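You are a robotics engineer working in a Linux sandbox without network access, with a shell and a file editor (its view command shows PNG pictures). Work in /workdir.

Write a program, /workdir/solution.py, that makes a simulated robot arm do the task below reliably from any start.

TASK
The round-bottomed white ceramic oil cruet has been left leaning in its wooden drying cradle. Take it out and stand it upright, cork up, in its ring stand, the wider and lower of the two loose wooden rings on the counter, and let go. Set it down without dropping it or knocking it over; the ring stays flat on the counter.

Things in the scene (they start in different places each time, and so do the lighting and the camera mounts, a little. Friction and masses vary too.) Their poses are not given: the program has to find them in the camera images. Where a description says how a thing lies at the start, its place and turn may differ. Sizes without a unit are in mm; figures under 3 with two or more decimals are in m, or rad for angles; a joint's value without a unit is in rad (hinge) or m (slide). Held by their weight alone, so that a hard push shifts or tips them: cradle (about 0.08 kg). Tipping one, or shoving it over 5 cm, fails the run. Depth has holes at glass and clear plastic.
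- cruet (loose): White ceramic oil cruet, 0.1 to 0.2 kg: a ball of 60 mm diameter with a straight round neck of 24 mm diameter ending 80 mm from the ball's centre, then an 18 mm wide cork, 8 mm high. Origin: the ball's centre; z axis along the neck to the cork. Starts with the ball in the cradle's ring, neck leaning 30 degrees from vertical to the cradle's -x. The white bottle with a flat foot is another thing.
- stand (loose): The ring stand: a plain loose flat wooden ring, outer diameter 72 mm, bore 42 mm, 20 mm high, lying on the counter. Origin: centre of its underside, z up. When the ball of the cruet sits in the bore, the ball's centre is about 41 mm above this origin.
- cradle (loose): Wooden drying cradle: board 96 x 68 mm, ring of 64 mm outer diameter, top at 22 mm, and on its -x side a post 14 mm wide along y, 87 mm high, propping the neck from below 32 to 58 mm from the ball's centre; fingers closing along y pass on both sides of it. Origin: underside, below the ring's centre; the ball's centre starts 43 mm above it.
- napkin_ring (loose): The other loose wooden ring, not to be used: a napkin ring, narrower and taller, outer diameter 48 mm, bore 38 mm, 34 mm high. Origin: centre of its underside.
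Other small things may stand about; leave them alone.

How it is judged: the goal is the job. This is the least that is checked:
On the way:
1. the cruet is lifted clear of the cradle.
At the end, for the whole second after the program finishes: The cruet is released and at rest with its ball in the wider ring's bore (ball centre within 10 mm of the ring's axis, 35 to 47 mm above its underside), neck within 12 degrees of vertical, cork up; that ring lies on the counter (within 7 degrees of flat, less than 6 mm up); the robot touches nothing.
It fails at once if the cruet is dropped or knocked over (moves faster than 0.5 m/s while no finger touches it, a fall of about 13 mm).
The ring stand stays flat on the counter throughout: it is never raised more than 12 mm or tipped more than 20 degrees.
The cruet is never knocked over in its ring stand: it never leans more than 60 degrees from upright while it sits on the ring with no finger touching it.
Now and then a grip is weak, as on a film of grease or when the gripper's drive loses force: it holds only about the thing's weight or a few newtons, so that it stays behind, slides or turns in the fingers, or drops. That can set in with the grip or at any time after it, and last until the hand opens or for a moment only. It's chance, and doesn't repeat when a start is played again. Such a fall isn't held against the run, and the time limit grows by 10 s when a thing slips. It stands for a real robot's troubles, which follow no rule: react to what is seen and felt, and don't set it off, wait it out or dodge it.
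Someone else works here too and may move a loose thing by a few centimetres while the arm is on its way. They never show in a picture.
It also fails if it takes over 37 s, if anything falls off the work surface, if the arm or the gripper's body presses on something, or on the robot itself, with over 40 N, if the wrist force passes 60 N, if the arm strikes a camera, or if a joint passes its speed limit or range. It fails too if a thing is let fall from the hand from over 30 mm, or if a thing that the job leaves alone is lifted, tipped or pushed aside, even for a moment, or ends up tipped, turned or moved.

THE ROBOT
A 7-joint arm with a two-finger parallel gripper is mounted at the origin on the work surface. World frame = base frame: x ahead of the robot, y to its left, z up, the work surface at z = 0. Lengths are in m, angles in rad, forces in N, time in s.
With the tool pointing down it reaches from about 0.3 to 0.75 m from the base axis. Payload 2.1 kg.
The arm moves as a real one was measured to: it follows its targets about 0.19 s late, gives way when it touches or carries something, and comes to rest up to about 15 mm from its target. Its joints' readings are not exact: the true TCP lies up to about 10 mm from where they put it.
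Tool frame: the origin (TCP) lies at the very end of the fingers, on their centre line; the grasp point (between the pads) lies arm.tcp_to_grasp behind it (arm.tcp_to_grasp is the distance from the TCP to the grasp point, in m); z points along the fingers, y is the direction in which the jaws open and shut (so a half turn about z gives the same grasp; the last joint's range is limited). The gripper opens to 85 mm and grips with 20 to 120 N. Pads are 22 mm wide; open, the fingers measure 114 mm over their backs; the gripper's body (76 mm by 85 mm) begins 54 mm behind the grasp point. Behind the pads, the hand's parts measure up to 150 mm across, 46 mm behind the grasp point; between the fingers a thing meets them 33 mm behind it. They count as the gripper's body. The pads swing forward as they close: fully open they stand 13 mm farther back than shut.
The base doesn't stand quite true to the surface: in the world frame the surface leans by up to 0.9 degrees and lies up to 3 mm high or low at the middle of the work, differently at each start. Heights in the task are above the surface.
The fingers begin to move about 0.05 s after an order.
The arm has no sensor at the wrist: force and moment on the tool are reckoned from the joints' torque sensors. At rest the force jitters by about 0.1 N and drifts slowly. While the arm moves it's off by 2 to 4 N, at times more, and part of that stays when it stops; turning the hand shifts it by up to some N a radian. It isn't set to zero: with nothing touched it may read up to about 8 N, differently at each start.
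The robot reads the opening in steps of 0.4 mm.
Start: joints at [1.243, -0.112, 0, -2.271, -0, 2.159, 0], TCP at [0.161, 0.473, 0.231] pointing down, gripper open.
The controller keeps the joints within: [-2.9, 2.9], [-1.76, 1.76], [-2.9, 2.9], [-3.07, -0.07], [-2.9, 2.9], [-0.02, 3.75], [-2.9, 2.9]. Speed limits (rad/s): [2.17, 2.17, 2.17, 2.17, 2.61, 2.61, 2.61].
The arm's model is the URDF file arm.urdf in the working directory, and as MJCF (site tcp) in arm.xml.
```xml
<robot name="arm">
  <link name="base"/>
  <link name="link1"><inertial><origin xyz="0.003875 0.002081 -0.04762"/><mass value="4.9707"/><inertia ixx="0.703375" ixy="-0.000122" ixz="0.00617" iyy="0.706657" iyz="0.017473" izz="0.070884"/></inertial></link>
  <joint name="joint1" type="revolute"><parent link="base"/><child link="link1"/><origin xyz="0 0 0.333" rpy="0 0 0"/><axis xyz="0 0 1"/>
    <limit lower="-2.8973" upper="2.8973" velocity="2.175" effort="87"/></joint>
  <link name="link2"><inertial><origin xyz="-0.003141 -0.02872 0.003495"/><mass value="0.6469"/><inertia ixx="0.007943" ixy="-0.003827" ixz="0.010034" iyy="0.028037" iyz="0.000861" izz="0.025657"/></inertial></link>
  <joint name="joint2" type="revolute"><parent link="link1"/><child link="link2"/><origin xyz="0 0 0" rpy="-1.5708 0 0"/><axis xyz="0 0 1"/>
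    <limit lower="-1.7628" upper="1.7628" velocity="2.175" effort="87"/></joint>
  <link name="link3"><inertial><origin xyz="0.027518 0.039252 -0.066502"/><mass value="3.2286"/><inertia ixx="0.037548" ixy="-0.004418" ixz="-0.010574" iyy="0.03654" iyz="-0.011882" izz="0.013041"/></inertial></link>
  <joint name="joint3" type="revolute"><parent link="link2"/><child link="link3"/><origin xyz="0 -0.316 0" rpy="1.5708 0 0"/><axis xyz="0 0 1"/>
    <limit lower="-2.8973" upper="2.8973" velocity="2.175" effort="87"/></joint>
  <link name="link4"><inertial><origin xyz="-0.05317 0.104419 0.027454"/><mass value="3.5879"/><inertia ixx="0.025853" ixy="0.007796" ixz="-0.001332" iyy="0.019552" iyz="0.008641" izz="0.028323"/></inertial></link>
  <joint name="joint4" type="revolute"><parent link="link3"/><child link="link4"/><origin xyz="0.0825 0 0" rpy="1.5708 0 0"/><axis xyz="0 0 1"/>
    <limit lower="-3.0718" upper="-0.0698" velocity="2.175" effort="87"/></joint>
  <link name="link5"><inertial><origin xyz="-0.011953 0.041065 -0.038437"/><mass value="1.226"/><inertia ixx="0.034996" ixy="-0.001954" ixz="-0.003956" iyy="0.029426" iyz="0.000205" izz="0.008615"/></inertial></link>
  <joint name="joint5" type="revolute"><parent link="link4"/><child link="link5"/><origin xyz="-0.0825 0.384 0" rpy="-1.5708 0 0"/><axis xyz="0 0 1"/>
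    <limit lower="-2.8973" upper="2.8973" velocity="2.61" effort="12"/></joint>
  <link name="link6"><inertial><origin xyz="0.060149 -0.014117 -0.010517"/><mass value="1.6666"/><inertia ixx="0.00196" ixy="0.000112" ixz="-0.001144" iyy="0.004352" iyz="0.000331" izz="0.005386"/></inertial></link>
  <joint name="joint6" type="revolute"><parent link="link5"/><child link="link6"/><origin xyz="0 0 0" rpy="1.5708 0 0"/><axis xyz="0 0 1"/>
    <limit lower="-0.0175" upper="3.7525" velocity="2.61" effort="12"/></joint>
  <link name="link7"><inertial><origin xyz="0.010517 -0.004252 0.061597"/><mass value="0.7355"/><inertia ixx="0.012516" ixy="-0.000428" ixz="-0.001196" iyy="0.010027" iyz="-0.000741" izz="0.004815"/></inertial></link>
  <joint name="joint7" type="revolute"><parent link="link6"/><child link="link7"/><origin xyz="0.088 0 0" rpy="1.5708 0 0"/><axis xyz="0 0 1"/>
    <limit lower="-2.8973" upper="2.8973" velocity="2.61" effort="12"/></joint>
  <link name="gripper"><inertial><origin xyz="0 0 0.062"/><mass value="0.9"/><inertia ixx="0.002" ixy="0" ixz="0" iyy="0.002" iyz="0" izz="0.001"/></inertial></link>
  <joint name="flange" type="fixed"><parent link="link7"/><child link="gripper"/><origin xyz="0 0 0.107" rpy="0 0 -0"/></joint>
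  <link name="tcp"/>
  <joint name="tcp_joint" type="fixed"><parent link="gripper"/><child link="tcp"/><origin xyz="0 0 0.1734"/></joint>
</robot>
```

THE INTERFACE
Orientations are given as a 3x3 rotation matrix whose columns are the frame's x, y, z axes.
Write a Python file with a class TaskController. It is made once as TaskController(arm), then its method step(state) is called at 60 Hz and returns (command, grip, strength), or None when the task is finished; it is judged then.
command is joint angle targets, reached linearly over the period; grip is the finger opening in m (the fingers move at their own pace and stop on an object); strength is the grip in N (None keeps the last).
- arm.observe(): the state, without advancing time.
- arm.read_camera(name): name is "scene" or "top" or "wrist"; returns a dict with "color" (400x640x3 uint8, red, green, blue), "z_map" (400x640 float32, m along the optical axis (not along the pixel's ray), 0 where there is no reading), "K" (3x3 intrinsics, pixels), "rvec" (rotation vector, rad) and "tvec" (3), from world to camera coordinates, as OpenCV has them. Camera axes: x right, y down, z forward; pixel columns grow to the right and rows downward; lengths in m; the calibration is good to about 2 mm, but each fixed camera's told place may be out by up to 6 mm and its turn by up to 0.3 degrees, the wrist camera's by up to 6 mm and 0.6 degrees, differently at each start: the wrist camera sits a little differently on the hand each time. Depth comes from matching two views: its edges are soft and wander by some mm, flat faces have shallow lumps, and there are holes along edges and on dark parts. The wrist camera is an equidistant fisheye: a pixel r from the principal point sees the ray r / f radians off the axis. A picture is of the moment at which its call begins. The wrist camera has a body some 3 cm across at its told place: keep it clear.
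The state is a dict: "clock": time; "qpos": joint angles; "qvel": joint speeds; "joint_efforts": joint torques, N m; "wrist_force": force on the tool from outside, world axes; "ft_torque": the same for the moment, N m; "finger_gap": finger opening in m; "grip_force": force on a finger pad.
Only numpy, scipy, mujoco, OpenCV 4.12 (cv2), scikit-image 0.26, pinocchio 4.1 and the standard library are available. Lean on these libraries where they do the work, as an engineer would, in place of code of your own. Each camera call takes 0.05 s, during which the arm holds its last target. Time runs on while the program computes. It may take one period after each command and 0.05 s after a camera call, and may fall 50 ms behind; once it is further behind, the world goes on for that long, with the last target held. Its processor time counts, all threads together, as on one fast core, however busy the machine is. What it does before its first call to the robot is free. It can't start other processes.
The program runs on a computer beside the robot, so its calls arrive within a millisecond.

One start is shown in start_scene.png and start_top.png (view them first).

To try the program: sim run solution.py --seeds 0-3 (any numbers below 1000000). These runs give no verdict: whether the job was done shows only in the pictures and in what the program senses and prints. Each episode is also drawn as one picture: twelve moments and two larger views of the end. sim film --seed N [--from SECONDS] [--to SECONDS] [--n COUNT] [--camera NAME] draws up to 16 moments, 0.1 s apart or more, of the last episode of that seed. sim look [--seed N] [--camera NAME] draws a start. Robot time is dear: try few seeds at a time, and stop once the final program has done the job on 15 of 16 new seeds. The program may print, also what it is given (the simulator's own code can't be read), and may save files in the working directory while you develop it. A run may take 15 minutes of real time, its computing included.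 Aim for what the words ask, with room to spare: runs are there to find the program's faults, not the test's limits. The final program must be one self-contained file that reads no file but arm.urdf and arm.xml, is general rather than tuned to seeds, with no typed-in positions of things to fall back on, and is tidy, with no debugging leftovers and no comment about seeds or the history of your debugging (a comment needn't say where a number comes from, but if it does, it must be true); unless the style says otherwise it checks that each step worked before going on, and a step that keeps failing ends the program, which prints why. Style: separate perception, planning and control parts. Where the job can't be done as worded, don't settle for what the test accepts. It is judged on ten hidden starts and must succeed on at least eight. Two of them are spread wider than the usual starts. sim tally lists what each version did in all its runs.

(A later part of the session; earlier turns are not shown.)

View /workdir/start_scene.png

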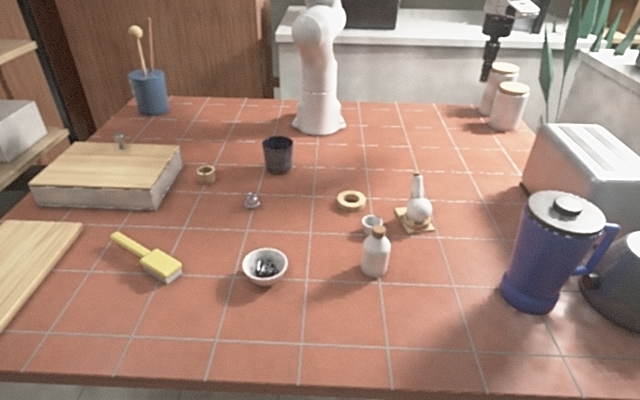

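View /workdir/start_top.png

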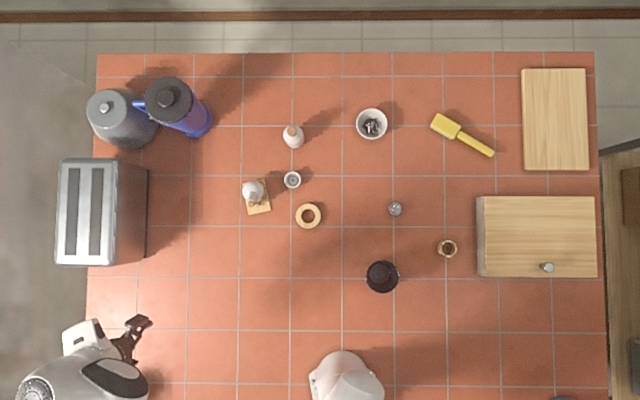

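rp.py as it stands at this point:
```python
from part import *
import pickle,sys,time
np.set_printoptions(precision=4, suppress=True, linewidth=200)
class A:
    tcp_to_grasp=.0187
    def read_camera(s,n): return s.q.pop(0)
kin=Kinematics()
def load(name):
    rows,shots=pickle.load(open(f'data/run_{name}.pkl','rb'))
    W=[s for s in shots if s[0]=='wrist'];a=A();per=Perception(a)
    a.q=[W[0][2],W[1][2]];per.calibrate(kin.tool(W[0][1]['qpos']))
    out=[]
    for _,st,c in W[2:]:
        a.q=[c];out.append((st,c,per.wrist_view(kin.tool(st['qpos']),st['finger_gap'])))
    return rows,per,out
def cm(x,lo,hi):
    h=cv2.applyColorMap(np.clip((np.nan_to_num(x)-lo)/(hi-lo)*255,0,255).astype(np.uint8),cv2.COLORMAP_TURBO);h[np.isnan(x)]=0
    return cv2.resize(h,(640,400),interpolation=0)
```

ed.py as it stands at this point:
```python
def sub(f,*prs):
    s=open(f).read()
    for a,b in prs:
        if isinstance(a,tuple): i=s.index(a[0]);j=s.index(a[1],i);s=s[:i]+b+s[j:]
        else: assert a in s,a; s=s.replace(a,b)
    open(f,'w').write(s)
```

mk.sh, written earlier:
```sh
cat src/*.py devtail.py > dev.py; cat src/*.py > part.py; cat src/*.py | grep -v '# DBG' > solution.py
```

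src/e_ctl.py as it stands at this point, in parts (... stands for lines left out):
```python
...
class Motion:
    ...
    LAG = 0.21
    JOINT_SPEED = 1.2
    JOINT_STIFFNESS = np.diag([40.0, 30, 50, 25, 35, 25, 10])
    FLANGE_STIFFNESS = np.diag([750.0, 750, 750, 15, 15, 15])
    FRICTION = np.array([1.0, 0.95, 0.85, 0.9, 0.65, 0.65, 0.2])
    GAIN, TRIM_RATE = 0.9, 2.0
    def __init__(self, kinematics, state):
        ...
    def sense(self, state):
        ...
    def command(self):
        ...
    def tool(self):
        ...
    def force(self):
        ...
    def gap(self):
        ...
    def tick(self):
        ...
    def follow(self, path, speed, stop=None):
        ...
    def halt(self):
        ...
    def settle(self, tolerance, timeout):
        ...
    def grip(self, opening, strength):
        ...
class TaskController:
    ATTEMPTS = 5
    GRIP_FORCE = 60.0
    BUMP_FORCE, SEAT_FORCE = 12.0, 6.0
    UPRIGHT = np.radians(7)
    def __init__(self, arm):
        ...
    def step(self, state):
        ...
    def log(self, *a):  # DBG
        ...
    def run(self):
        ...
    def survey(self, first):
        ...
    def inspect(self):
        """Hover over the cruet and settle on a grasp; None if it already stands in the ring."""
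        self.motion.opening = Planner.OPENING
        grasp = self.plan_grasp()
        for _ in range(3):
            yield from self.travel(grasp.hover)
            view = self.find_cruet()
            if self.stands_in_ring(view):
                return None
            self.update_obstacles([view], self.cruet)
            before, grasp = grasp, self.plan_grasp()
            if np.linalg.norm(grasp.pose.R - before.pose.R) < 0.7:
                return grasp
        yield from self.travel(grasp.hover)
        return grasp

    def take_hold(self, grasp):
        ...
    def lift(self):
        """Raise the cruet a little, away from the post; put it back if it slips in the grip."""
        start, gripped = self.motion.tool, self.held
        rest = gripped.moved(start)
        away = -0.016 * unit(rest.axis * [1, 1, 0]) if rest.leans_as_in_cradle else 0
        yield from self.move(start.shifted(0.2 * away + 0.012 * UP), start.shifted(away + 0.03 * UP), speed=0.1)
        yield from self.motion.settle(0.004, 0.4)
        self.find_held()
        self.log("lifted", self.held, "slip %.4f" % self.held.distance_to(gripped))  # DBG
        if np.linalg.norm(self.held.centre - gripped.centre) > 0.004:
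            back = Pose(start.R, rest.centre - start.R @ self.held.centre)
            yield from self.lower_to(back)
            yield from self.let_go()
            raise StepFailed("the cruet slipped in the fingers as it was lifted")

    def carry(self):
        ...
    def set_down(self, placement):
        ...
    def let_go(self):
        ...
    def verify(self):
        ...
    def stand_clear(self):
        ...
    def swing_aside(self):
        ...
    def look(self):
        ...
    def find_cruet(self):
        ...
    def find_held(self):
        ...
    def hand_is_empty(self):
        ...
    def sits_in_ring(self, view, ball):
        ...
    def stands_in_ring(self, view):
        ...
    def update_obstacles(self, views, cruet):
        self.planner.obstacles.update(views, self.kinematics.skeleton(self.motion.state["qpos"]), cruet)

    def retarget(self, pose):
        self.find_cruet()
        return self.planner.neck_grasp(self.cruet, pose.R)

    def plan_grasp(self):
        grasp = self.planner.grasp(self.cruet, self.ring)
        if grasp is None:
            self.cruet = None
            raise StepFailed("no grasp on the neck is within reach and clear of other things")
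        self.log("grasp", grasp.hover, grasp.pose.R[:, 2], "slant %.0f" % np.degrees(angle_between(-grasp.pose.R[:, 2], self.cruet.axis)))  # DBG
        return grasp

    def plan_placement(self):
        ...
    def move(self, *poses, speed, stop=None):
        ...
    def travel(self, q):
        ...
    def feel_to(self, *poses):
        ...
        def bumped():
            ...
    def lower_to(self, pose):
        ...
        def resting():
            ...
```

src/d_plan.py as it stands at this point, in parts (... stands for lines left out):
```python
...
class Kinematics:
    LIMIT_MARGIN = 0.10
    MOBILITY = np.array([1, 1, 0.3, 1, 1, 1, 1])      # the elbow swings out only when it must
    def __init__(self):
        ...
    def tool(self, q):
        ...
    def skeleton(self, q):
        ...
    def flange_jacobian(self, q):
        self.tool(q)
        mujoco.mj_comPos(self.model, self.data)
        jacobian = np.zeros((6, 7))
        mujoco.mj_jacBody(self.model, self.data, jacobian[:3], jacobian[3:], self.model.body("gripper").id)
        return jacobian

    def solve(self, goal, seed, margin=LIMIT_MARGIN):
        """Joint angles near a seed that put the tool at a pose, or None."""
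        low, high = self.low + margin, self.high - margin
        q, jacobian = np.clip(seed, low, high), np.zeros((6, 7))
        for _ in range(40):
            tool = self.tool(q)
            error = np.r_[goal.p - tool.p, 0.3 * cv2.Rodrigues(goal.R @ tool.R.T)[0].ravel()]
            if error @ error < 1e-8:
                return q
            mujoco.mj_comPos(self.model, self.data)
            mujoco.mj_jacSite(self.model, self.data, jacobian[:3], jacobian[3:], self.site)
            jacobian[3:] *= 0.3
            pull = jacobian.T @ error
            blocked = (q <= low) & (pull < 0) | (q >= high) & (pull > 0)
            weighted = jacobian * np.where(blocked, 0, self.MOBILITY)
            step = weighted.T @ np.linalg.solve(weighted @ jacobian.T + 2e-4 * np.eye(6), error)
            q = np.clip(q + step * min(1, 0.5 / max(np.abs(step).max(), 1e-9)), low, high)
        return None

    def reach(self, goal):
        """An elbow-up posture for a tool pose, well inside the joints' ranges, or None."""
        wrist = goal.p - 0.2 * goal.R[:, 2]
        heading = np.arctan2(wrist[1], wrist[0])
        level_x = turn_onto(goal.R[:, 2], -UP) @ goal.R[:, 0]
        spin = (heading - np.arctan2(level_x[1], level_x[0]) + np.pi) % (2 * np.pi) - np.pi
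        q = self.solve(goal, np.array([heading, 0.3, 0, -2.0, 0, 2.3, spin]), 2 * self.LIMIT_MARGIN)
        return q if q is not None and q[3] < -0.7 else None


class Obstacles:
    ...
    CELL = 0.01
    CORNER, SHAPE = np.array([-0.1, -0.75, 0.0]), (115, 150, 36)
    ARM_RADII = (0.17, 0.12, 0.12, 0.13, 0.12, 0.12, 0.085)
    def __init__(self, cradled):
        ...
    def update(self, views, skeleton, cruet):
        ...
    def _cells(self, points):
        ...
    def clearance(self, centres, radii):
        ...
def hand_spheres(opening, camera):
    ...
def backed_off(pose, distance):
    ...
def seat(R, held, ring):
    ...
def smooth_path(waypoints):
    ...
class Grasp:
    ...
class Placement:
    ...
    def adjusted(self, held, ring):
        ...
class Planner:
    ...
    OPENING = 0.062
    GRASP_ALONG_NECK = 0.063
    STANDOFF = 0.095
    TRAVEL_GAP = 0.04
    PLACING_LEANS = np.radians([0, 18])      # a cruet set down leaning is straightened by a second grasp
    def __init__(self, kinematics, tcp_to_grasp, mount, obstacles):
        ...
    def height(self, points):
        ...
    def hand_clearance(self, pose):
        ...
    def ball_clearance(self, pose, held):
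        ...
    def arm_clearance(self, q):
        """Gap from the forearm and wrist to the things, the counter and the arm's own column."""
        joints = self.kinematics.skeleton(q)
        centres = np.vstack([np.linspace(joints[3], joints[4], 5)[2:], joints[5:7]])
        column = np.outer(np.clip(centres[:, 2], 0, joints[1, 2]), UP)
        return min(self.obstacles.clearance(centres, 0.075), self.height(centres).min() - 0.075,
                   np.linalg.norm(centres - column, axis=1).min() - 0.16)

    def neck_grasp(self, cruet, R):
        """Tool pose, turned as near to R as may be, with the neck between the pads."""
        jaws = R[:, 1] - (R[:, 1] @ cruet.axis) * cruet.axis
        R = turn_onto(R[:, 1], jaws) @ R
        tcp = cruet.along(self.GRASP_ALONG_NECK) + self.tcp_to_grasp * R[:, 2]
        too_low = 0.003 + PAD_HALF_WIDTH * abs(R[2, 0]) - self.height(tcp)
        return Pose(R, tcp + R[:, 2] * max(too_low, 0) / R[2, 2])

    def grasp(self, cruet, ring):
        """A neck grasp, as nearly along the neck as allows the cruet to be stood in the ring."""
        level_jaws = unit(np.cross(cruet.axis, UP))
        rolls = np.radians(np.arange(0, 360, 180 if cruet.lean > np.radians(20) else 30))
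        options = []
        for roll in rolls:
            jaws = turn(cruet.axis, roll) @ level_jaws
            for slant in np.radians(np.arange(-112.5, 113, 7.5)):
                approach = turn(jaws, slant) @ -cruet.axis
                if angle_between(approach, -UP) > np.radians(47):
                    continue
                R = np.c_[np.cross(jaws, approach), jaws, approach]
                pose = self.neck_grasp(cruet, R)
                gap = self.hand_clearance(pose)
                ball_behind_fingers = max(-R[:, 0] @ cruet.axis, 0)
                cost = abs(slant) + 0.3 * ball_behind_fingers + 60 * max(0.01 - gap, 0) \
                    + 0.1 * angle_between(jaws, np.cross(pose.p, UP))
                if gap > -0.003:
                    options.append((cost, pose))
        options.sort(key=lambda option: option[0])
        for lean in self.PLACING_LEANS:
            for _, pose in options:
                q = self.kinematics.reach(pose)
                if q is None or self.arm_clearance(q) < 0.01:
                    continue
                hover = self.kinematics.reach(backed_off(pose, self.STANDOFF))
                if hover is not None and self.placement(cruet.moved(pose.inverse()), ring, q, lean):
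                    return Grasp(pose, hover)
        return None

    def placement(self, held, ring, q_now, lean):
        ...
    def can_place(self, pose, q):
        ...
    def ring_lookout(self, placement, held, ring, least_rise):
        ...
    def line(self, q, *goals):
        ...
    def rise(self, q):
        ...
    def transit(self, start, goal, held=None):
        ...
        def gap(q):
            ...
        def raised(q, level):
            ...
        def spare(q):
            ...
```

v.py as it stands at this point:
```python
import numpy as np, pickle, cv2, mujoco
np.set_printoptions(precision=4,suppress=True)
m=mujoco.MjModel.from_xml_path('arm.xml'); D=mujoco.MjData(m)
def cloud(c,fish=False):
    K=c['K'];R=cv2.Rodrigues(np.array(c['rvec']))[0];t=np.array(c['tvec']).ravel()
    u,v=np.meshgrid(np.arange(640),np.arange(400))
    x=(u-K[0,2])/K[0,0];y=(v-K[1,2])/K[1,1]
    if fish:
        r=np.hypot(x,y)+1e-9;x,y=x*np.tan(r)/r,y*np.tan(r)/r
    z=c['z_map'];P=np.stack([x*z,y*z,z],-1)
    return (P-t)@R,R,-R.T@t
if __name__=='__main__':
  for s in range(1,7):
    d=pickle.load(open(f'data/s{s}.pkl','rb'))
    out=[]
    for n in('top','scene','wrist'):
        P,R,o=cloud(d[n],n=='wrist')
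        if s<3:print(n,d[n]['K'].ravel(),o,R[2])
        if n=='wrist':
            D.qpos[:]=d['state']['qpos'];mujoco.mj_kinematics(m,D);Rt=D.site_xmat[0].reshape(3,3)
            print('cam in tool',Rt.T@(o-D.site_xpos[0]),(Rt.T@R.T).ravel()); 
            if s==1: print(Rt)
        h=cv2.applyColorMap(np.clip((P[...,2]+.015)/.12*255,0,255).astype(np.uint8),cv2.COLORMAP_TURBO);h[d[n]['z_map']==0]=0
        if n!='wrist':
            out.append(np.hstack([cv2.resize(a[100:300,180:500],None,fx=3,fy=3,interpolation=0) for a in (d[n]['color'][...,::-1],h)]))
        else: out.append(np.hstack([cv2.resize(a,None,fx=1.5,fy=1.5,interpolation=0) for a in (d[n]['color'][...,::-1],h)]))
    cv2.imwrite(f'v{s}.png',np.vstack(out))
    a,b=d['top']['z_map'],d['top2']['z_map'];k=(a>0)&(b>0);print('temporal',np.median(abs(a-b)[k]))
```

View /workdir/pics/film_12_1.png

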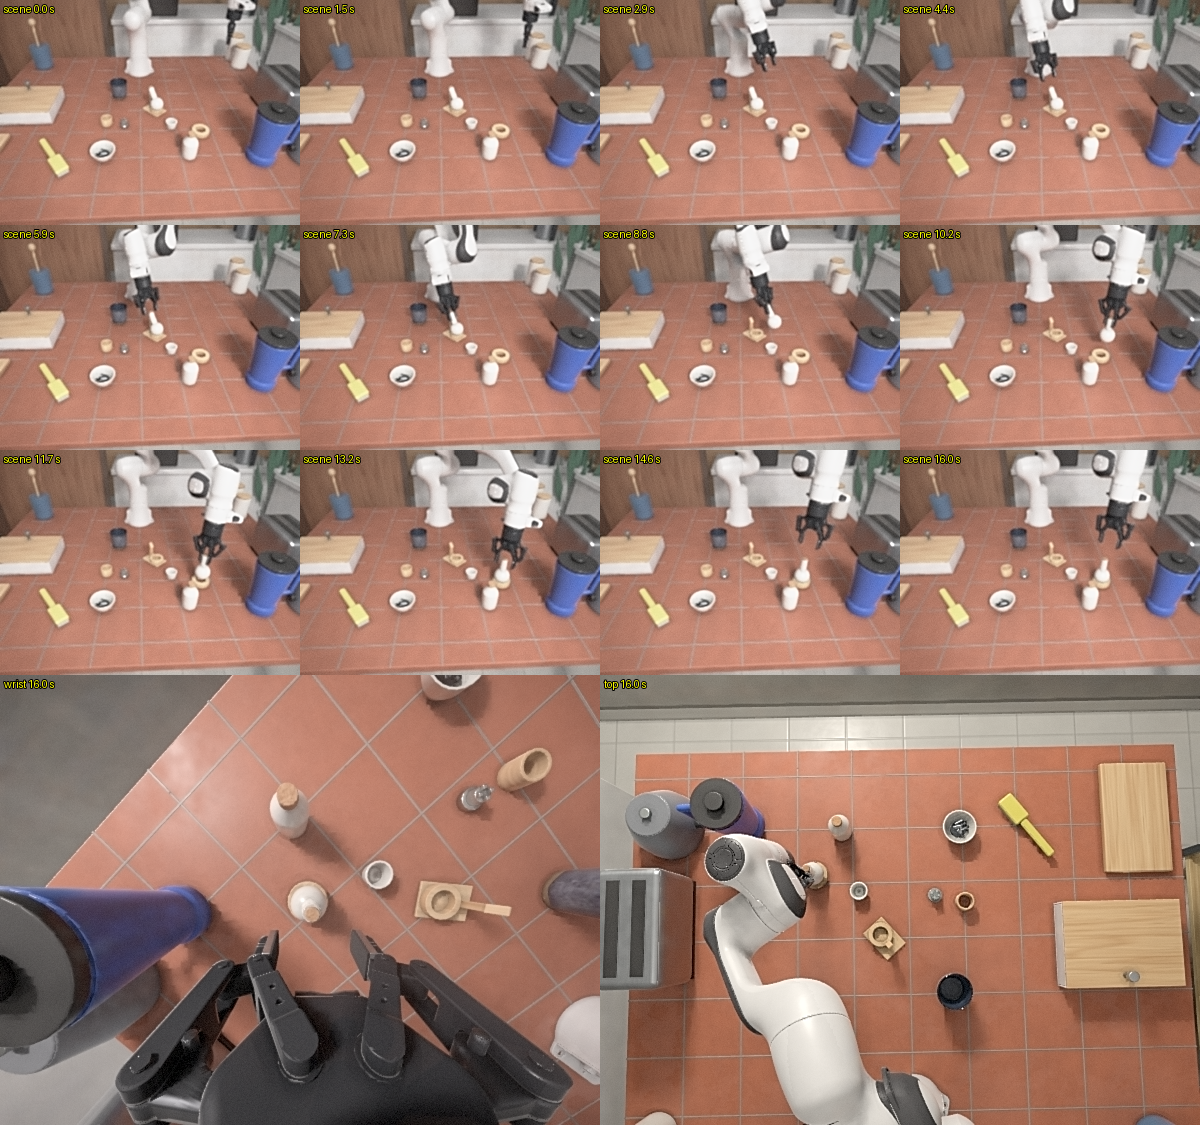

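```bash
cd /workdir; cat > t3.py <<'E'
from rp import *
for n in sys.argv[1:]:
    rows,per,o=load(n)
    i=next(k for k,r in enumerate(rows) if r[0]['grip_force']>5)
    T0=kin.tool(rows[i-3][0]['qpos']);ax=unit(T0.R[:,0]*[1,1,0]);B=np.array([ax,np.cross(UP,ax),UP])
    for r in rows[i-3:i+110:4]:
        T=kin.tool(r[0]['qpos']);print('%.2f'%r[0]['clock'],np.round(B@(T.p-T0.p)*1e3,1),np.round(np.degrees(B@cv2.Rodrigues(T.R@T0.R.T)[0].ravel()),1),np.round(B@r[0]['wrist_force'],1),r[0]['finger_gap'],round(r[0]['grip_force']))
    cv2.imwrite('a.png',np.vstack([np.hstack([c['color'][...,::-1] for _,c,_ in o[k:k+3]]) for k in (0,3,6)]))
E
python t3.py 442890; sim film --seed 1 --from 6.8 --to 8.6 --n 12 --camera wrist
```

View /workdir/a.png

```text
6.81 [0. 0. 0.] [0. 0. 0.] [-4.4 -1.  -2.3] 0.03145 0
6.88 [0. 0. 0.] [-0. -0. -0.] [-5.1 -0.3  0.5] 0.02257 59
6.94 [ 0.2 -0.1  0.2] [-0. -0. -0.] [-5.4 -0.6 -0.9] 0.02257 59
7.01 [ 0.2 -0.1  0.1] [-0. -0.  0.] [-5.4 -0.7 -0.8] 0.02257 59
7.12 [ 0.2 -0.   0.1] [-0. -0.  0.] [-5.3 -0.7 -0.8] 0.02257 59
7.19 [ 0.2 -0.   0.1] [-0. -0.  0.] [-5.4 -0.6 -0.8] 0.02257 59
7.26 [ 0.3 -0.   0.5] [-0. -0.  0.] [-4.9 -1.2 -3.6] 0.02257 59
7.33 [0.6 0.3 1.2] [-0.  -0.1  0.1] [-4.7 -1.2 -3.7] 0.02257 59
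7.39 [1.  0.8 2.5] [ 0.1 -0.1  0.2] [-4.8 -1.5 -3.8] 0.02257 59
7.46 [1.1 0.9 4.3] [ 0.2 -0.1  0.2] [-5.  -0.9 -4.1] 0.02257 59
7.53 [1.2 0.6 6.7] [0.2 0.  0.1] [-5.4 -0.9 -3.7] 0.02257 59
7.59 [1.9 0.3 9.7] [0.1 0.1 0.1] [-4.9 -1.4 -4. ] 0.02257 59
7.66 [ 3.8  0.2 13.5] [0.1 0.2 0.1] [-4.8 -2.1 -4.1] 0.02257 59
7.72 [ 6.5  0.1 18. ] [0.1 0.1 0.1] [-3.7 -2.5 -3.2] 0.02257 59
7.79 [ 9.5 -0.3 22.7] [-0.   0.1  0.1] [-3.5 -2.7 -2.6] 0.02257 59
7.86 [11.9 -0.8 26.7] [-0.2  0.   0. ] [-3.7 -2.7 -2.7] 0.02257 59
7.92 [13.5 -1.1 29.4] [-0.3  0.   0. ] [-4.2 -2.9 -2.9] 0.02257 59
7.99 [14.1 -0.9 30.6] [-0.3  0.1 -0. ] [-3.6 -3.6 -2.4] 0.02257 59
8.06 [14.2 -0.5 30.8] [-0.3  0.1 -0. ] [-4.  -3.2 -2.7] 0.02257 59
8.18 [14.1 -0.1 30.6] [-0.2  0.2  0. ] [-3.7 -3.3 -2.5] 0.02257 59
8.24 [14.2 -0.1 30.6] [-0.2  0.2  0. ] [-4.1 -3.7 -2.7] 0.02257 59
8.31 [14.9  0.7 30.7] [-0.2  0.1  0.2] [-4.8 -3.9 -2.6] 0.02257 59
8.38 [16.9  2.5 31. ] [-0.1  0.1  0.7] [-5.3 -3.7 -2.4] 0.02257 59
8.44 [20.7  4.6 31.9] [-0.  -0.   1.5] [-5.  -2.6 -4.1] 0.02257 59
8.51 [26.2  6.7 33.9] [-0.1 -0.2  2.7] [-5.1 -2.7 -3.4] 0.02257 59
8.57 [33.5  9.5 37. ] [-0.2 -0.4  4.5] [-5.3 -3.1 -4.4] 0.02257 59
8.64 [43.  13.4 41.5] [-0.3 -0.7  7. ] [-5.5 -2.3 -4.2] 0.02257 59
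8.71 [54.5 18.6 47.3] [-0.5 -1.  10.1] [-4.9 -3.3 -3.8] 0.02257 59
8.78 [68.1 25.1 54.1] [-0.8 -1.3 13.9] [-3.5 -2.7 -4.3] 0.02257 59
picture: /workdir/pics/part_0_1.png
```

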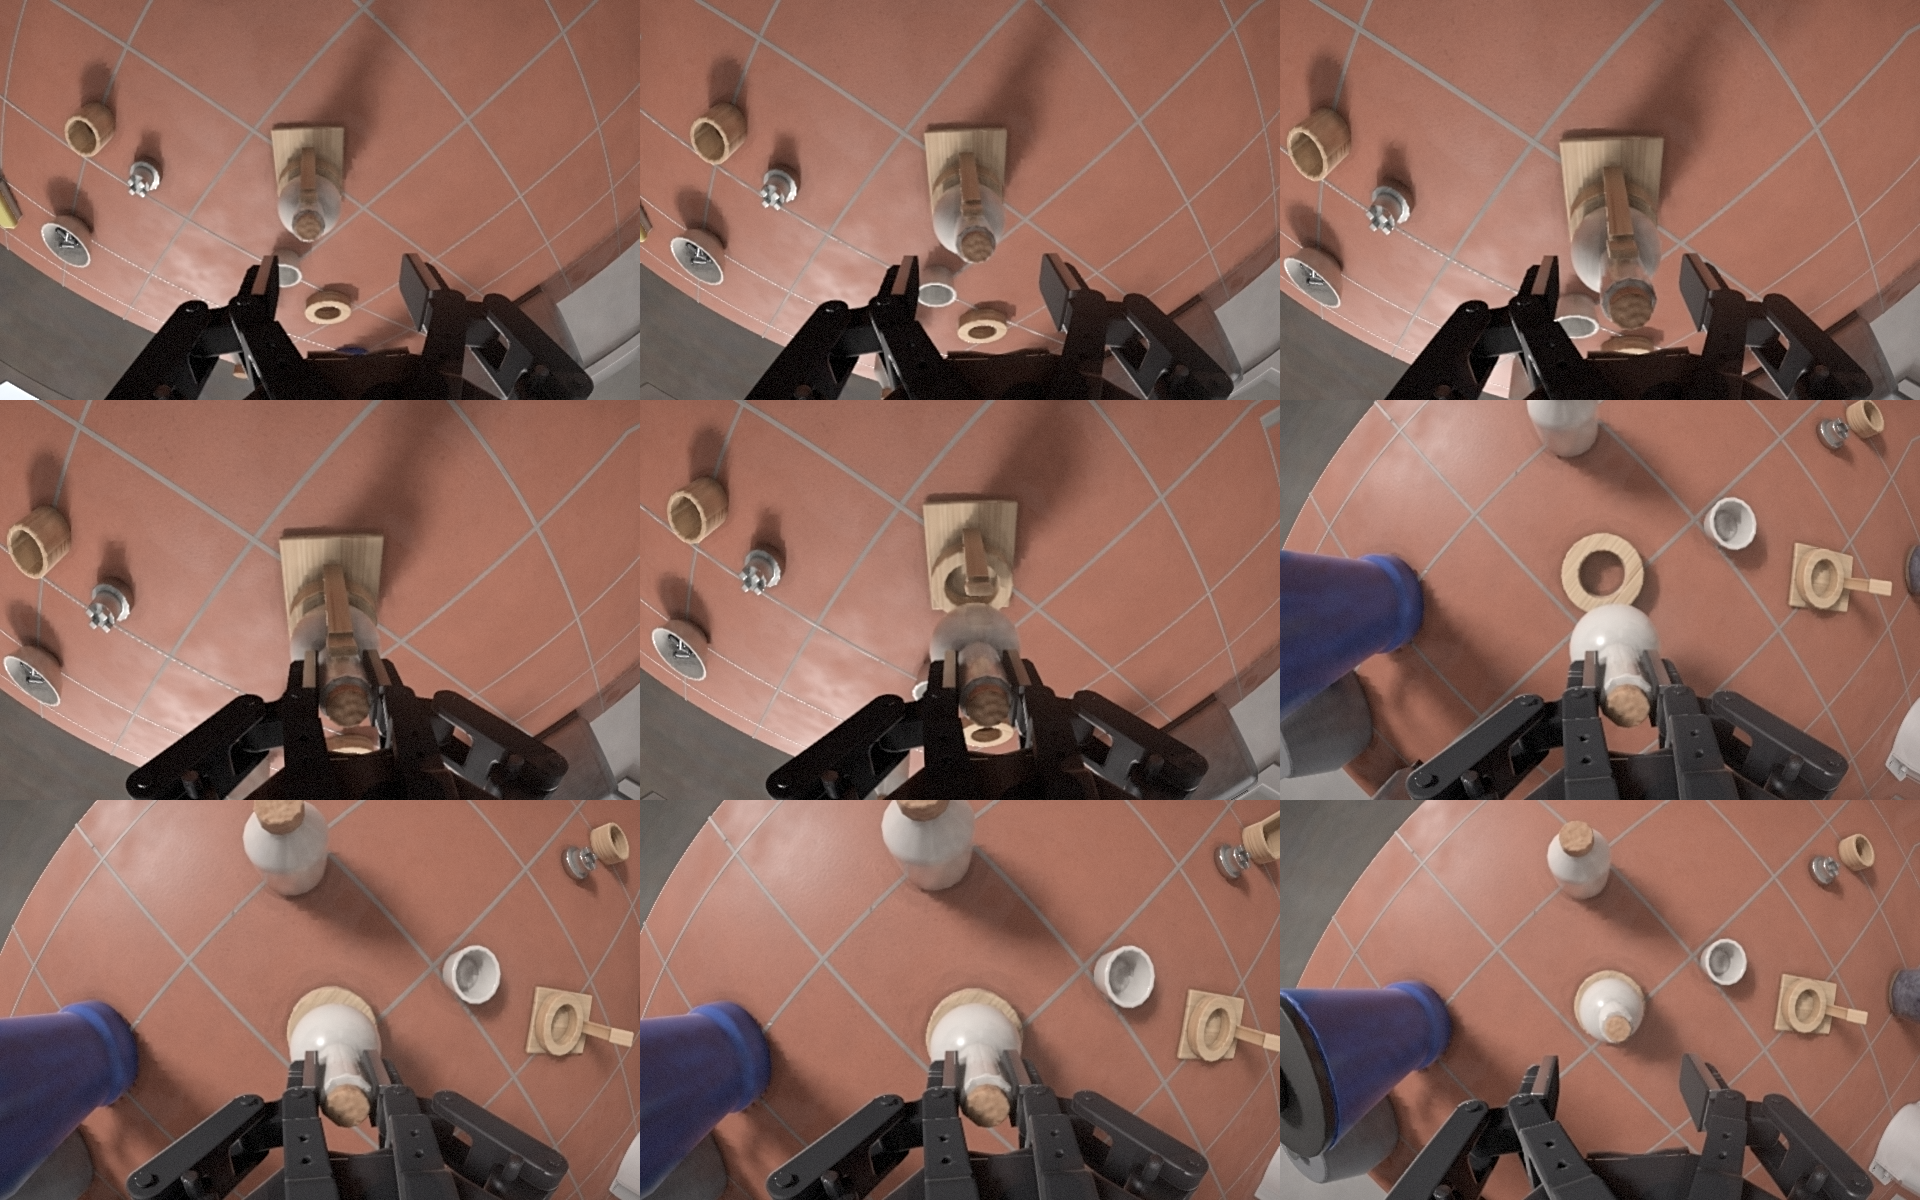

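```bash
cd /workdir; python - <<'E'
from ed import sub
sub('src/e_ctl.py',
 (("        away = -0.016","        yield from self.motion.settle(0.004, 0.4)"),
'''        away = rest.axis * [-1, -1, 1] if rest.leans_as_in_cradle else UP
        yield from self.move(start.shifted(0.035 * away), speed=0.1)
'''),
 ("before, grasp = grasp, self.plan_grasp()","before, grasp = grasp, self.plan_grasp(like=grasp)"),
 ("def plan_grasp(self):","def plan_grasp(self, like=None):"),("self.planner.grasp(self.cruet, self.ring)","self.planner.grasp(self.cruet, self.ring, like)"))
sub('src/d_plan.py',
 ("def grasp(self, cruet, ring):","def grasp(self, cruet, ring, like=None):"),
 ("                    + 0.1 * angle_between(jaws, np.cross(pose.p, UP))\n",
  "                    + 0.1 * angle_between(jaws, np.cross(pose.p, UP)) + 0.5 * angle_between(approach, -UP)\n                if like is not None:\n                    cost += 0.5 * np.linalg.norm(pose.R - like.pose.R)\n"),
 ("np.arange(-112.5, 113, 7.5)","7.5 * np.arange(-15, 16)"),
 ("def solve(self, goal, seed, margin=LIMIT_MARGIN):","def solve(self, goal, seed, margin=LIMIT_MARGIN, relaxing=0):"),
 ('''or None."""
        low, high''','''or None.

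        For the first `relaxing` steps the upper arm and the forearm are drawn untwisted.
        """
        low, high'''),
 ("        for _ in range(40):\n            tool","        for count in range(40):\n            if count < relaxing:\n                q[[2, 4]] *= [0.8, 0.9]\n            tool"),
 ("if error @ error < 1e-8:","if error @ error < 1e-8:"),
 ("        q = self.solve(goal, np.array([heading, 0.3, 0, -2.0, 0, 2.3, spin]), 2 * self.LIMIT_MARGIN)\n","        seed = np.array([heading, 0.3, 0, -2.0, 0, 2.3, spin])\n        q = self.solve(goal, seed, 2 * self.LIMIT_MARGIN, relaxing=14)\n"),
 ("return min(self.obstacles.clearance(centres, 0.075), self.height","return min(self.obstacles.clearance(centres, 0.085), self.height"))
E
sh mk.sh; cat > t4.py <<'E'
from rp import *
d=pickle.load(open('data/s1.pkl','rb'))
print(turn([0,1,0],0.0), unit(np.zeros(3)))
for s in range(1,7):
    d=pickle.load(open(f'data/s{s}.pkl','rb'));a=A();a.q=[d['wrist']]*2+[d['top'],d['top2'],d['scene'],d['scene']];q=d['state']['qpos']
    per=Perception(a);per.calibrate(kin.tool(q));V=per.fixed_views();c=per.survey_cruet(V);r=per.survey_ring(V)
    ob=Obstacles(c);ob.update(V,kin.skeleton(q),c);pl=Planner(kin,.0187,per.mount,ob);g=pl.grasp(c,r)
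    print(s,g.hover,np.degrees(angle_between(-g.pose.R[:,2],c.axis)),pl.hand_clearance(g.pose),pl.placement(c.moved(g.pose.inverse()),r,g.hover,0).q)
E
python t4.py | grep -v match; sim run dev.py --seeds 3-8 | grep -v match | cut -c1-210
```

```text
[[1. 0. 0.]
 [0. 1. 0.]
 [0. 0. 1.]] [0. 0. 0.]
1 [-0.7614 -0.7702  0.8788 -2.8718  1.1775  2.2749 -1.4695] 7.500000000000012 0.02222739317381948 [ 0.4609  0.4788 -0.0181 -1.8848 -0.1663  2.4111 -1.8771]
2 [-0.5096 -0.0083  0.001  -2.4885  0.2194  2.8376 -0.3794] 7.500000000000012 0.01937715059946299 [ 0.0329  0.4001 -0.0041 -1.9643 -0.0503  2.2395 -0.2864]
3 [-0.0438 -0.2052 -0.0324 -2.714   0.4561  2.8636 -0.7494] 7.499999999999915 0.020751844680983286 [ 0.2271  0.5204 -0.0147 -1.7886 -0.1469  2.2538 -1.0862]
4 [-0.1862  0.163  -0.0231 -2.3296 -0.2521  2.9202  0.3729] 7.500000000000012 0.01727075921567289 [ 0.104   0.3037  0.0055 -2.146   0.0774  2.3307  0.4017]
5 [ 0.8787 -0.0697  0.0027 -2.4799 -0.6097  2.5273  1.5226] 7.4999999999999645 0.020318502941316482 [-0.5188  0.4176  0.0194 -2.0154  0.1844  2.4723  1.7997]
6 [ 0.6523  0.2906 -0.0317 -1.9855 -0.462   2.3975  1.401 ] 7.500000000000012 0.021692662840265827 [-0.5165  0.0163  0.0038 -2.5519  0.2383  2.5565  1.382 ]
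seed 3: ran (15.16 s, 0.54 s of it while the program computed)
  peaks (forces smoothed over 0.04 s; joint_speed as a share of its limit): {'wrist_N': 3.08, 'joint_speed': 0.58}; upsets: ['stand was moved 25 mm at 2.0 s']
  printed:
    0.60 grasp [-0.0545 -0.2001 -0.0281 -2.6989  0.4356  2.8394 -0.7482] [ 0.3658  0.1014 -0.9251] slant 7 err [-0. -0.  0.] F [1.8 0.8 1.6] gap 0.0855 gf 0
       transit level 0.000 spare 0.049 [(array([0.1606, 0.4723, 0.2303]), np.float64(0.1658257615691009)), (array([ 0.4892, -0.0395,  0.1662]), np.float64(0.09238817099763584))]
    2.83 grasp [-0.0395 -0.208  -0.0352 -2.7127  0.476   2.876  -0.7562] [ 0.3946  0.0981 -0.9136] slant 7 err [-0.9 -0.8 -1.7] F [ 1.2 -1.2 -0.1] gap 0.0622 gf 0
    5.67 at grasp, miss 0.0014 err [ 0.2 -0.   0.2] F [ 2.7 -0.7  0.4] gap 0.0622 gf 0
    6.21 gripped Cruet(centre=array([0.0069, 0.0001, 0.0439]), axis=array([-0.1282, -0.0024, -0.9917])) err [0.5 0.1 0.5] F [ 1.5 -0.4  2.2] gap 0.0226 gf 59
    7.36 lifted Cruet(centre=array([0.0073, 0.    , 0.0437]), axis=array([-0.1335, -0.0033, -0.991 ])) slip 0.0005 err [-1.2  0.2 -1.2] F [ 1.5 -1.8 -1.3] gap 0.0226 gf 59
       transit level 0.050 spare 0.003 [(array([ 0.5464, -0.0266,  0.1129]), np.float64(0.017179250956773206)), (array([0.6329, 0.1456, 0.1402]), np.float64(0.03337712454589102))]
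    9.47 lookout Cruet(centre=array([ 0.0075, -0.    ,  0.0438]), axis=array([-0.1341, -0.0003, -0.991 ])) err [ 4.1  2.3 -1.2] F [ 0.6  0.3 -1.7] gap 0.0226 gf 59
    10.54 above [-0.0011 -0.0002  0.0582] err [-1.  -0.3 -1. ] F [ 0.4  0.1 -1.7] gap 0.0226 gf 59
    11.93 lowered False dF 1.8 err [-0.5 -0.4  3. ] F [-1.2  0.1  0.2] gap 0.0226 gf 59
    11.94 down [-0.0007 -0.0005  0.0418] 0.04160296492963843 err [-0. -0.  0.] F [-1.2  0.2  0.3] gap 0.0226 gf 59
    13.81 check [-0.001   0.0003  0.0412] h 0.0412 lean 0.5 err [ 0.8 -0.1 -0.6] F [1.4 0.6 0.1] gap 0.0622 gf 0
    Done: the cruet stands upright in its ring stand.
    data/run_334144.pkl
seed 4: ran (15.44 s, 0.61 s of it while the program computed)
  peaks (forces smoothed over 0.04 s; joint_speed as a share of its limit): {'wrist_N': 3.3, 'joint_speed': 0.47}
  printed:
    0.62 grasp [-0.1631  0.1651 -0.0351 -2.3143 -0.4276  2.8899  0.6488] [ 0.3875 -0.1883 -0.9025] slant 7 err [-0. -0. -0.] F [-5.3 -1.1 -1.2] gap 0.0855 gf 0
       transit level 0.000 spare 0.052 [(array([0.1606, 0.4723, 0.2303]), np.float64(0.17397525849703643)), (array([ 0.6149, -0.1177,  0.1562]), np.float64(0.09021825636987539))]
    3.31 grasp [-0.1704  0.1624 -0.0164 -2.2335 -0.2445  2.7703  0.4491] [ 0.3505 -0.1581 -0.9231] slant 7 err [-0.7 -1.1 -1.2] F [-3.7  3.3 -1.5] gap 0.0622 gf 0
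    6.09 at grasp, miss 0.0006 err [-0.3  1.1 -0.2] F [-3.5  3.4 -2.7] gap 0.0622 gf 0
    6.62 gripped Cruet(centre=array([0.0056, 0.0001, 0.0447]), axis=array([-0.1095, -0.0111, -0.9939])) err [0.9 0.5 0.6] F [-4.7  2.7 -1. ] gap 0.0226 gf 59
    7.61 lifted Cruet(centre=array([0.0081, 0.0005, 0.0437]), axis=array([-0.1401, -0.0126, -0.9901])) slip 0.0028 err [-0.8  0.6 -0.3] F [-3.7  3.3 -4.4] gap 0.0226 gf 59
       transit level 0.075 spare 0.003 [(array([ 0.6754, -0.1462,  0.1201]), np.float64(0.018189754770664885)), (array([0.5322, 0.0099, 0.1332]), np.float64(0.030303905571504603))]
    9.64 lookout Cruet(centre=array([0.0083, 0.0004, 0.0439]), axis=array([-0.1435, -0.0116, -0.9896])) err [ 4.4 -1.1 -0.5] F [-2.7  1.7 -1.7] gap 0.0226 gf 59
    10.86 above [-0.0007  0.0008  0.06  ] err [-0.7  0.7  1. ] F [-3.7  3.1 -2.4] gap 0.0226 gf 59
    12.22 lowered False dF 2.0 err [1.1 0.1 2.4] F [-1.8  4.7 -0.4] gap 0.0226 gf 59
    12.24 down [0.0012 0.0001 0.0414] 0.04121607553307847 err [-0.  -0.  -0.1] F [-1.7  4.8 -0.4] gap 0.0226 gf 59
    14.09 check [ 0.0005 -0.0002  0.0408] h 0.0408 lean 1.2 err [ 0.4  0.1 -0.3] F [-1.9  3.  -0.6] gap 0.0622 gf 0
    Done: the cruet stands upright in its ring stand.
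    data/run_330479.pkl
seed 5: ran (16.76 s, 0.54 s of it while the program computed)
  peaks (forces smoothed over 0.04 s; joint_speed as a share of its limit): {'wrist_N': 2.09, 'joint_speed': 0.46}
  printed:
    0.58 grasp [ 0.881  -0.0771  0.0041 -2.5002 -0.6607  2.5441  1.556 ] [ 0.4003 -0.0564 -0.9147] slant 7 err [ 0. -0. -0.] F [ 0.1 -3.4 -0.9] gap 0.0855 gf 0
       transit level 0.000 spare 0.053 [(array([0.1606, 0.4722, 0.2303]), np.float64(0.17398718152586407)), (array([0.3617, 0.3597, 0.1637]), np.float64(0.09026141711393153))]
    3.15 grasp [ 0.847  -0.1121  0.0091 -2.5154 -0.5955  2.5718  1.3888] [ 0.3841 -0.0205 -0.9231] slant 7 err [-0.3 -1.  -1. ] F [ 1.3 -4.2 -0.8] gap 0.0622 gf 0
    5.59 at grasp, miss 0.0016 err [ 0.1  0.2 -1.3] F [ 2.7 -5.8 -1.4] gap 0.0622 gf 0
    6.12 gripped Cruet(centre=array([0.0062, 0.0003, 0.0431]), axis=array([-0.1102, -0.0111, -0.9939])) err [ 1.1  1.  -0.4] F [ 2.2 -6.3 -0.5] gap 0.0226 gf 58
    7.19 lifted Cruet(centre=array([0.0082, 0.0006, 0.0426]), axis=array([-0.1348, -0.0132, -0.9908])) slip 0.0022 err [-1.1 -0.3 -0.6] F [ 1.  -4.9 -3.1] gap 0.0226 gf 59
       transit level 0.050 spare 0.003 [(array([0.4209, 0.3536, 0.1176]), np.float64(0.017245495294128183)), (array([ 0.4906, -0.2771,  0.129 ]), np.float64(0.04661752529966952))]
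    10.66 lookout Cruet(centre=array([0.0085, 0.0007, 0.0425]), axis=array([-0.134 , -0.0087, -0.9909])) err [ 0.7  1.2 -1.9] F [ 1.3 -7.2 -3.2] gap 0.0226 gf 59
    12.18 above [-0.0009  0.0009  0.059 ] err [-1.   1.   0.1] F [ 0.1 -7.7 -2.3] gap 0.0226 gf 59
    13.54 lowered False dF 1.6 err [ 0.8 -0.7  1.9] F [-0.1 -8.7 -0.7] gap 0.0226 gf 59
    13.56 down [ 0.0006 -0.0009  0.0411] 0.041571159613151845 err [0. 0. 0.] F [-0.1 -8.7 -0.7] gap 0.0226 gf 59
    15.41 check [-0.0004 -0.0004  0.0413] h 0.0413 lean 0.5 err [ 0.9 -0.2 -0.6] F [ 0.3 -7.4 -1.7] gap 0.0622 gf 0
    Done: the cruet stands upright in its ring stand.
    data/run_305048.pkl
seed 6: ran (15.92 s, 0.55 s of it while the program computed)
  peaks (forces smoothed over 0.04 s; joint_speed as a share of its limit): {'wrist_N': 2.77, 'joint_speed': 0.45}
  printed:
    0.57 grasp [ 0.6501  0.2968 -0.031  -1.9743 -0.4457  2.389   1.3939] [ 0.3071 -0.1532 -0.9393] slant 7 err [-0. -0. -0.] F [-0.9  4.6  0.4] gap 0.0855 gf 0
       transit level 0.000 spare 0.041 [(array([0.1606, 0.4723, 0.2303]), np.float64(0.1686341153222833)), (array([0.5588, 0.33  , 0.1687]), np.float64(0.09218251355976659))]
    2.92 grasp [ 0.6511  0.2846 -0.0331 -1.9827 -0.4875  2.4126  1.3693] [ 0.3447 -0.1481 -0.927 ] slant 7 err [-0.3 -1.5 -1.6] F [-0.1  0.5  1.8] gap 0.0622 gf 0
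    5.22 at grasp, miss 0.0009 err [-0.3  0.6 -0.3] F [-1.3  0.5  1. ] gap 0.0622 gf 0
    5.75 gripped Cruet(centre=array([0.0071, 0.0004, 0.044 ]), axis=array([-0.1289, -0.0095, -0.9916])) err [1.3 0.5 0.4] F [-2.2  0.5  2.8] gap 0.0226 gf 59
    6.72 lifted Cruet(centre=array([0.0079, 0.0004, 0.0436]), axis=array([-0.1369, -0.0057, -0.9906])) slip 0.0009 err [-0.5  0.1 -0.6] F [-0.4  0.6 -1. ] gap 0.0226 gf 59
       transit level 0.050 spare 0.000 [(array([0.6144, 0.3103, 0.1196]), np.float64(0.021625858894553925)), (array([ 0.4029, -0.2354,  0.1444]), np.float64(0.033541146749380926))]
    10.00 lookout Cruet(centre=array([0.0081, 0.0005, 0.0437]), axis=array([-0.1391, -0.0086, -0.9902])) err [-0.9  1.7 -1.1] F [-4.1  0.9 -2.1] gap 0.0226 gf 59
    11.33 above [-0.0002  0.0013  0.0572] err [-0.2  1.3 -1.7] F [-5.2 -0.7 -1.3] gap 0.0226 gf 59
    12.70 lowered False dF 3.9 err [ 0.8 -0.3  1.6] F [-5.7 -0.7  2.6] gap 0.0226 gf 59
    12.72 down [ 0.0007 -0.0003  0.0408] 0.040742981826426175 err [ 0. -0.  0.] F [-5.7 -0.6  2.8] gap 0.0226 gf 59
    14.57 check [ 0.0005 -0.0004  0.0408] h 0.0408 lean 0.3 err [0.3 0.1 0.6] F [-4.3  0.4  0.5] gap 0.0622 gf 0
    Done: the cruet stands upright in its ring stand.
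    data/run_98565.pkl
seed 7: ran (14.72 s, 0.56 s of it while the program computed)
  peaks (forces smoothed over 0.04 s; joint_speed as a share of its limit): {'wrist_N': 3.3, 'joint_speed': 0.46}
  printed:
    0.57 grasp [ 0.6782  0.2535 -0.0264 -2.0022 -0.4592  2.3009  1.6   ] [ 0.2791 -0.2102 -0.937 ] slant 8 err [0. 0. 0.] F [ 1.  -3.1  0.2] gap 0.0855 gf 0
       transit level 0.000 spare 0.041 [(array([0.1606, 0.4722, 0.2303]), np.float64(0.16290660205305219)), (array([0.533 , 0.3223, 0.1756]), np.float64(0.09229472401119056))]
    3.18 grasp [ 0.6861  0.2369 -0.0289 -2.034  -0.5152  2.3514  1.5491] [ 0.3286 -0.1963 -0.9238] slant 8 err [-0.6 -1.2 -1.2] F [-0.1 -4.8 -0. ] gap 0.0622 gf 0
    5.61 at grasp, miss 0.0013 err [-0.2  0.4 -0.4] F [-1.3 -4.3 -0.1] gap 0.0622 gf 0
    6.14 gripped Cruet(centre=array([0.0076, 0.0008, 0.0439]), axis=array([-0.1311, -0.0125, -0.9913])) err [1.2 0.5 0.3] F [-1.4 -4.6  1.2] gap 0.0226 gf 59
    7.11 lifted Cruet(centre=array([0.0084, 0.0008, 0.0436]), axis=array([-0.1396, -0.0115, -0.9901])) slip 0.0008 err [-0.5  0.2 -0.3] F [-0.3 -6.   0.2] gap 0.0226 gf 59
       transit level 0.050 spare 0.003 [(array([0.5817, 0.2991, 0.1214]), np.float64(0.020052514490240956)), (array([0.5193, 0.0033, 0.1438]), np.float64(0.03530390463150106))]
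    9.07 lookout Cruet(centre=array([0.0086, 0.0008, 0.0436]), axis=array([-0.1421, -0.0157, -0.9897])) err [-1.3  1.6 -2.3] F [-1.1 -3.5 -1.6] gap 0.0226 gf 59
    10.12 above [-0.0008  0.0005  0.0581] err [-0.7  0.5 -1. ] F [-1.2 -4.5 -0.2] gap 0.0226 gf 59
    11.49 lowered False dF 3.0 err [0.  1.2 2.6] F [-1.9 -4.4  2.9] gap 0.0226 gf 59
    11.51 down [-0.0001  0.0011  0.0416] 0.041426369662837886 err [-0.  0. -0.] F [-1.9 -4.4  2.9] gap 0.0226 gf 59
    13.38 check [0.0003 0.0001 0.041 ] h 0.0409 lean 0.5 err [ 0.4  0.2 -0.3] F [-1.3 -5.5  0.7] gap 0.0622 gf 0
    Done: the cruet stands upright in its ring stand.
    data/run_278779.pkl
seed 8: ran (16.57 s, 0.51 s of it while the program computed)
  peaks (forces smoothed over 0.04 s; joint_speed as a share of its limit): {'wrist_N': 2.84, 'joint_speed': 0.55}; upsets: ['stand was moved 16 mm at 9.7 s']
  printed:
    0.58 grasp [-0.7042 -0.3239 -0.0369 -2.7622  0.6322  2.5825 -1.4901] [ 0.3823  0.0903 -0.9196] slant 8 err [-0. -0. -0.] F [-0.4 -0.8  3.2] gap 0.0855 gf 0
       transit level 0.000 spare 0.045 [(array([0.1606, 0.4723, 0.2303]), np.float64(0.16972831961602347)), (array([ 0.3466, -0.2539,  0.1642]), np.float64(0.08241043732792194))]
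    3.52 grasp [-0.6935 -0.3405 -0.0348 -2.7525  0.5493  2.5776 -1.3599] [ 0.3594  0.0685 -0.9307] slant 7 err [-0.8  0.7 -1.1] F [-2.1  2.9  1.6] gap 0.0622 gf 0
    6.29 at grasp, miss 0.0008 err [-0.1  0.9 -0.8] F [-1.5  1.4  1.8] gap 0.0622 gf 0
    6.83 gripped Cruet(centre=array([ 0.0077, -0.0006,  0.044 ]), axis=array([-0.1399,  0.0014, -0.9902])) err [0.9 0.1 0.1] F [-2.6  2.4  4. ] gap 0.0226 gf 59
    7.92 lifted Cruet(centre=array([ 0.0084, -0.0004,  0.0437]), axis=array([-0.1455,  0.006 , -0.9893])) slip 0.0007 err [-1.5  0.4 -0.9] F [-2.   3.3  0.8] gap 0.0226 gf 59
       transit level 0.025 spare 0.000 [(array([ 0.4016, -0.2452,  0.1151]), np.float64(0.007982554819214161)), (array([0.3985, 0.2387, 0.1383]), np.float64(0.03834876615963548))]
    10.61 lookout Cruet(centre=array([ 0.0088, -0.0005,  0.0435]), axis=array([-0.1486,  0.0074, -0.9889])) err [-1.1  0.7 -0.4] F [ 3.6 -0.6  2. ] gap 0.0226 gf 59
    11.99 above [ 0.001 -0.001  0.058] err [ 0.9 -1.  -1. ] F [ 3.5 -1.1  1.1] gap 0.0226 gf 59
    13.36 lowered False dF 2.0 err [0.8 0.4 1.6] F [ 4.1 -0.9  3.1] gap 0.0226 gf 59
    13.38 down [0.001  0.0003 0.0405] 0.040852264081943736 err [0. 0. 0.] F [ 4.1 -1.   3.2] gap 0.0226 gf 59
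    15.22 check [-0.0004 -0.0002  0.0407] h 0.0407 lean 1.5 err [0.2 0.  0.5] F [ 3.2 -0.2  4. ] gap 0.0622 gf 0
    Done: the cruet stands upright in its ring stand.
    data/run_7736.pkl
seed 3 drawn, picture: /workdir/pics/film_18_3.png
seed 4 drawn, picture: /workdir/pics/film_18_4.png
seed 5 drawn, picture: /workdir/pics/film_18_5.png
seed 6 drawn, picture: /workdir/pics/film_18_6.png
seed 7 drawn, picture: /workdir/pics/film_18_7.png
seed 8 drawn, picture: /workdir/pics/film_18_8.png
6 run
```

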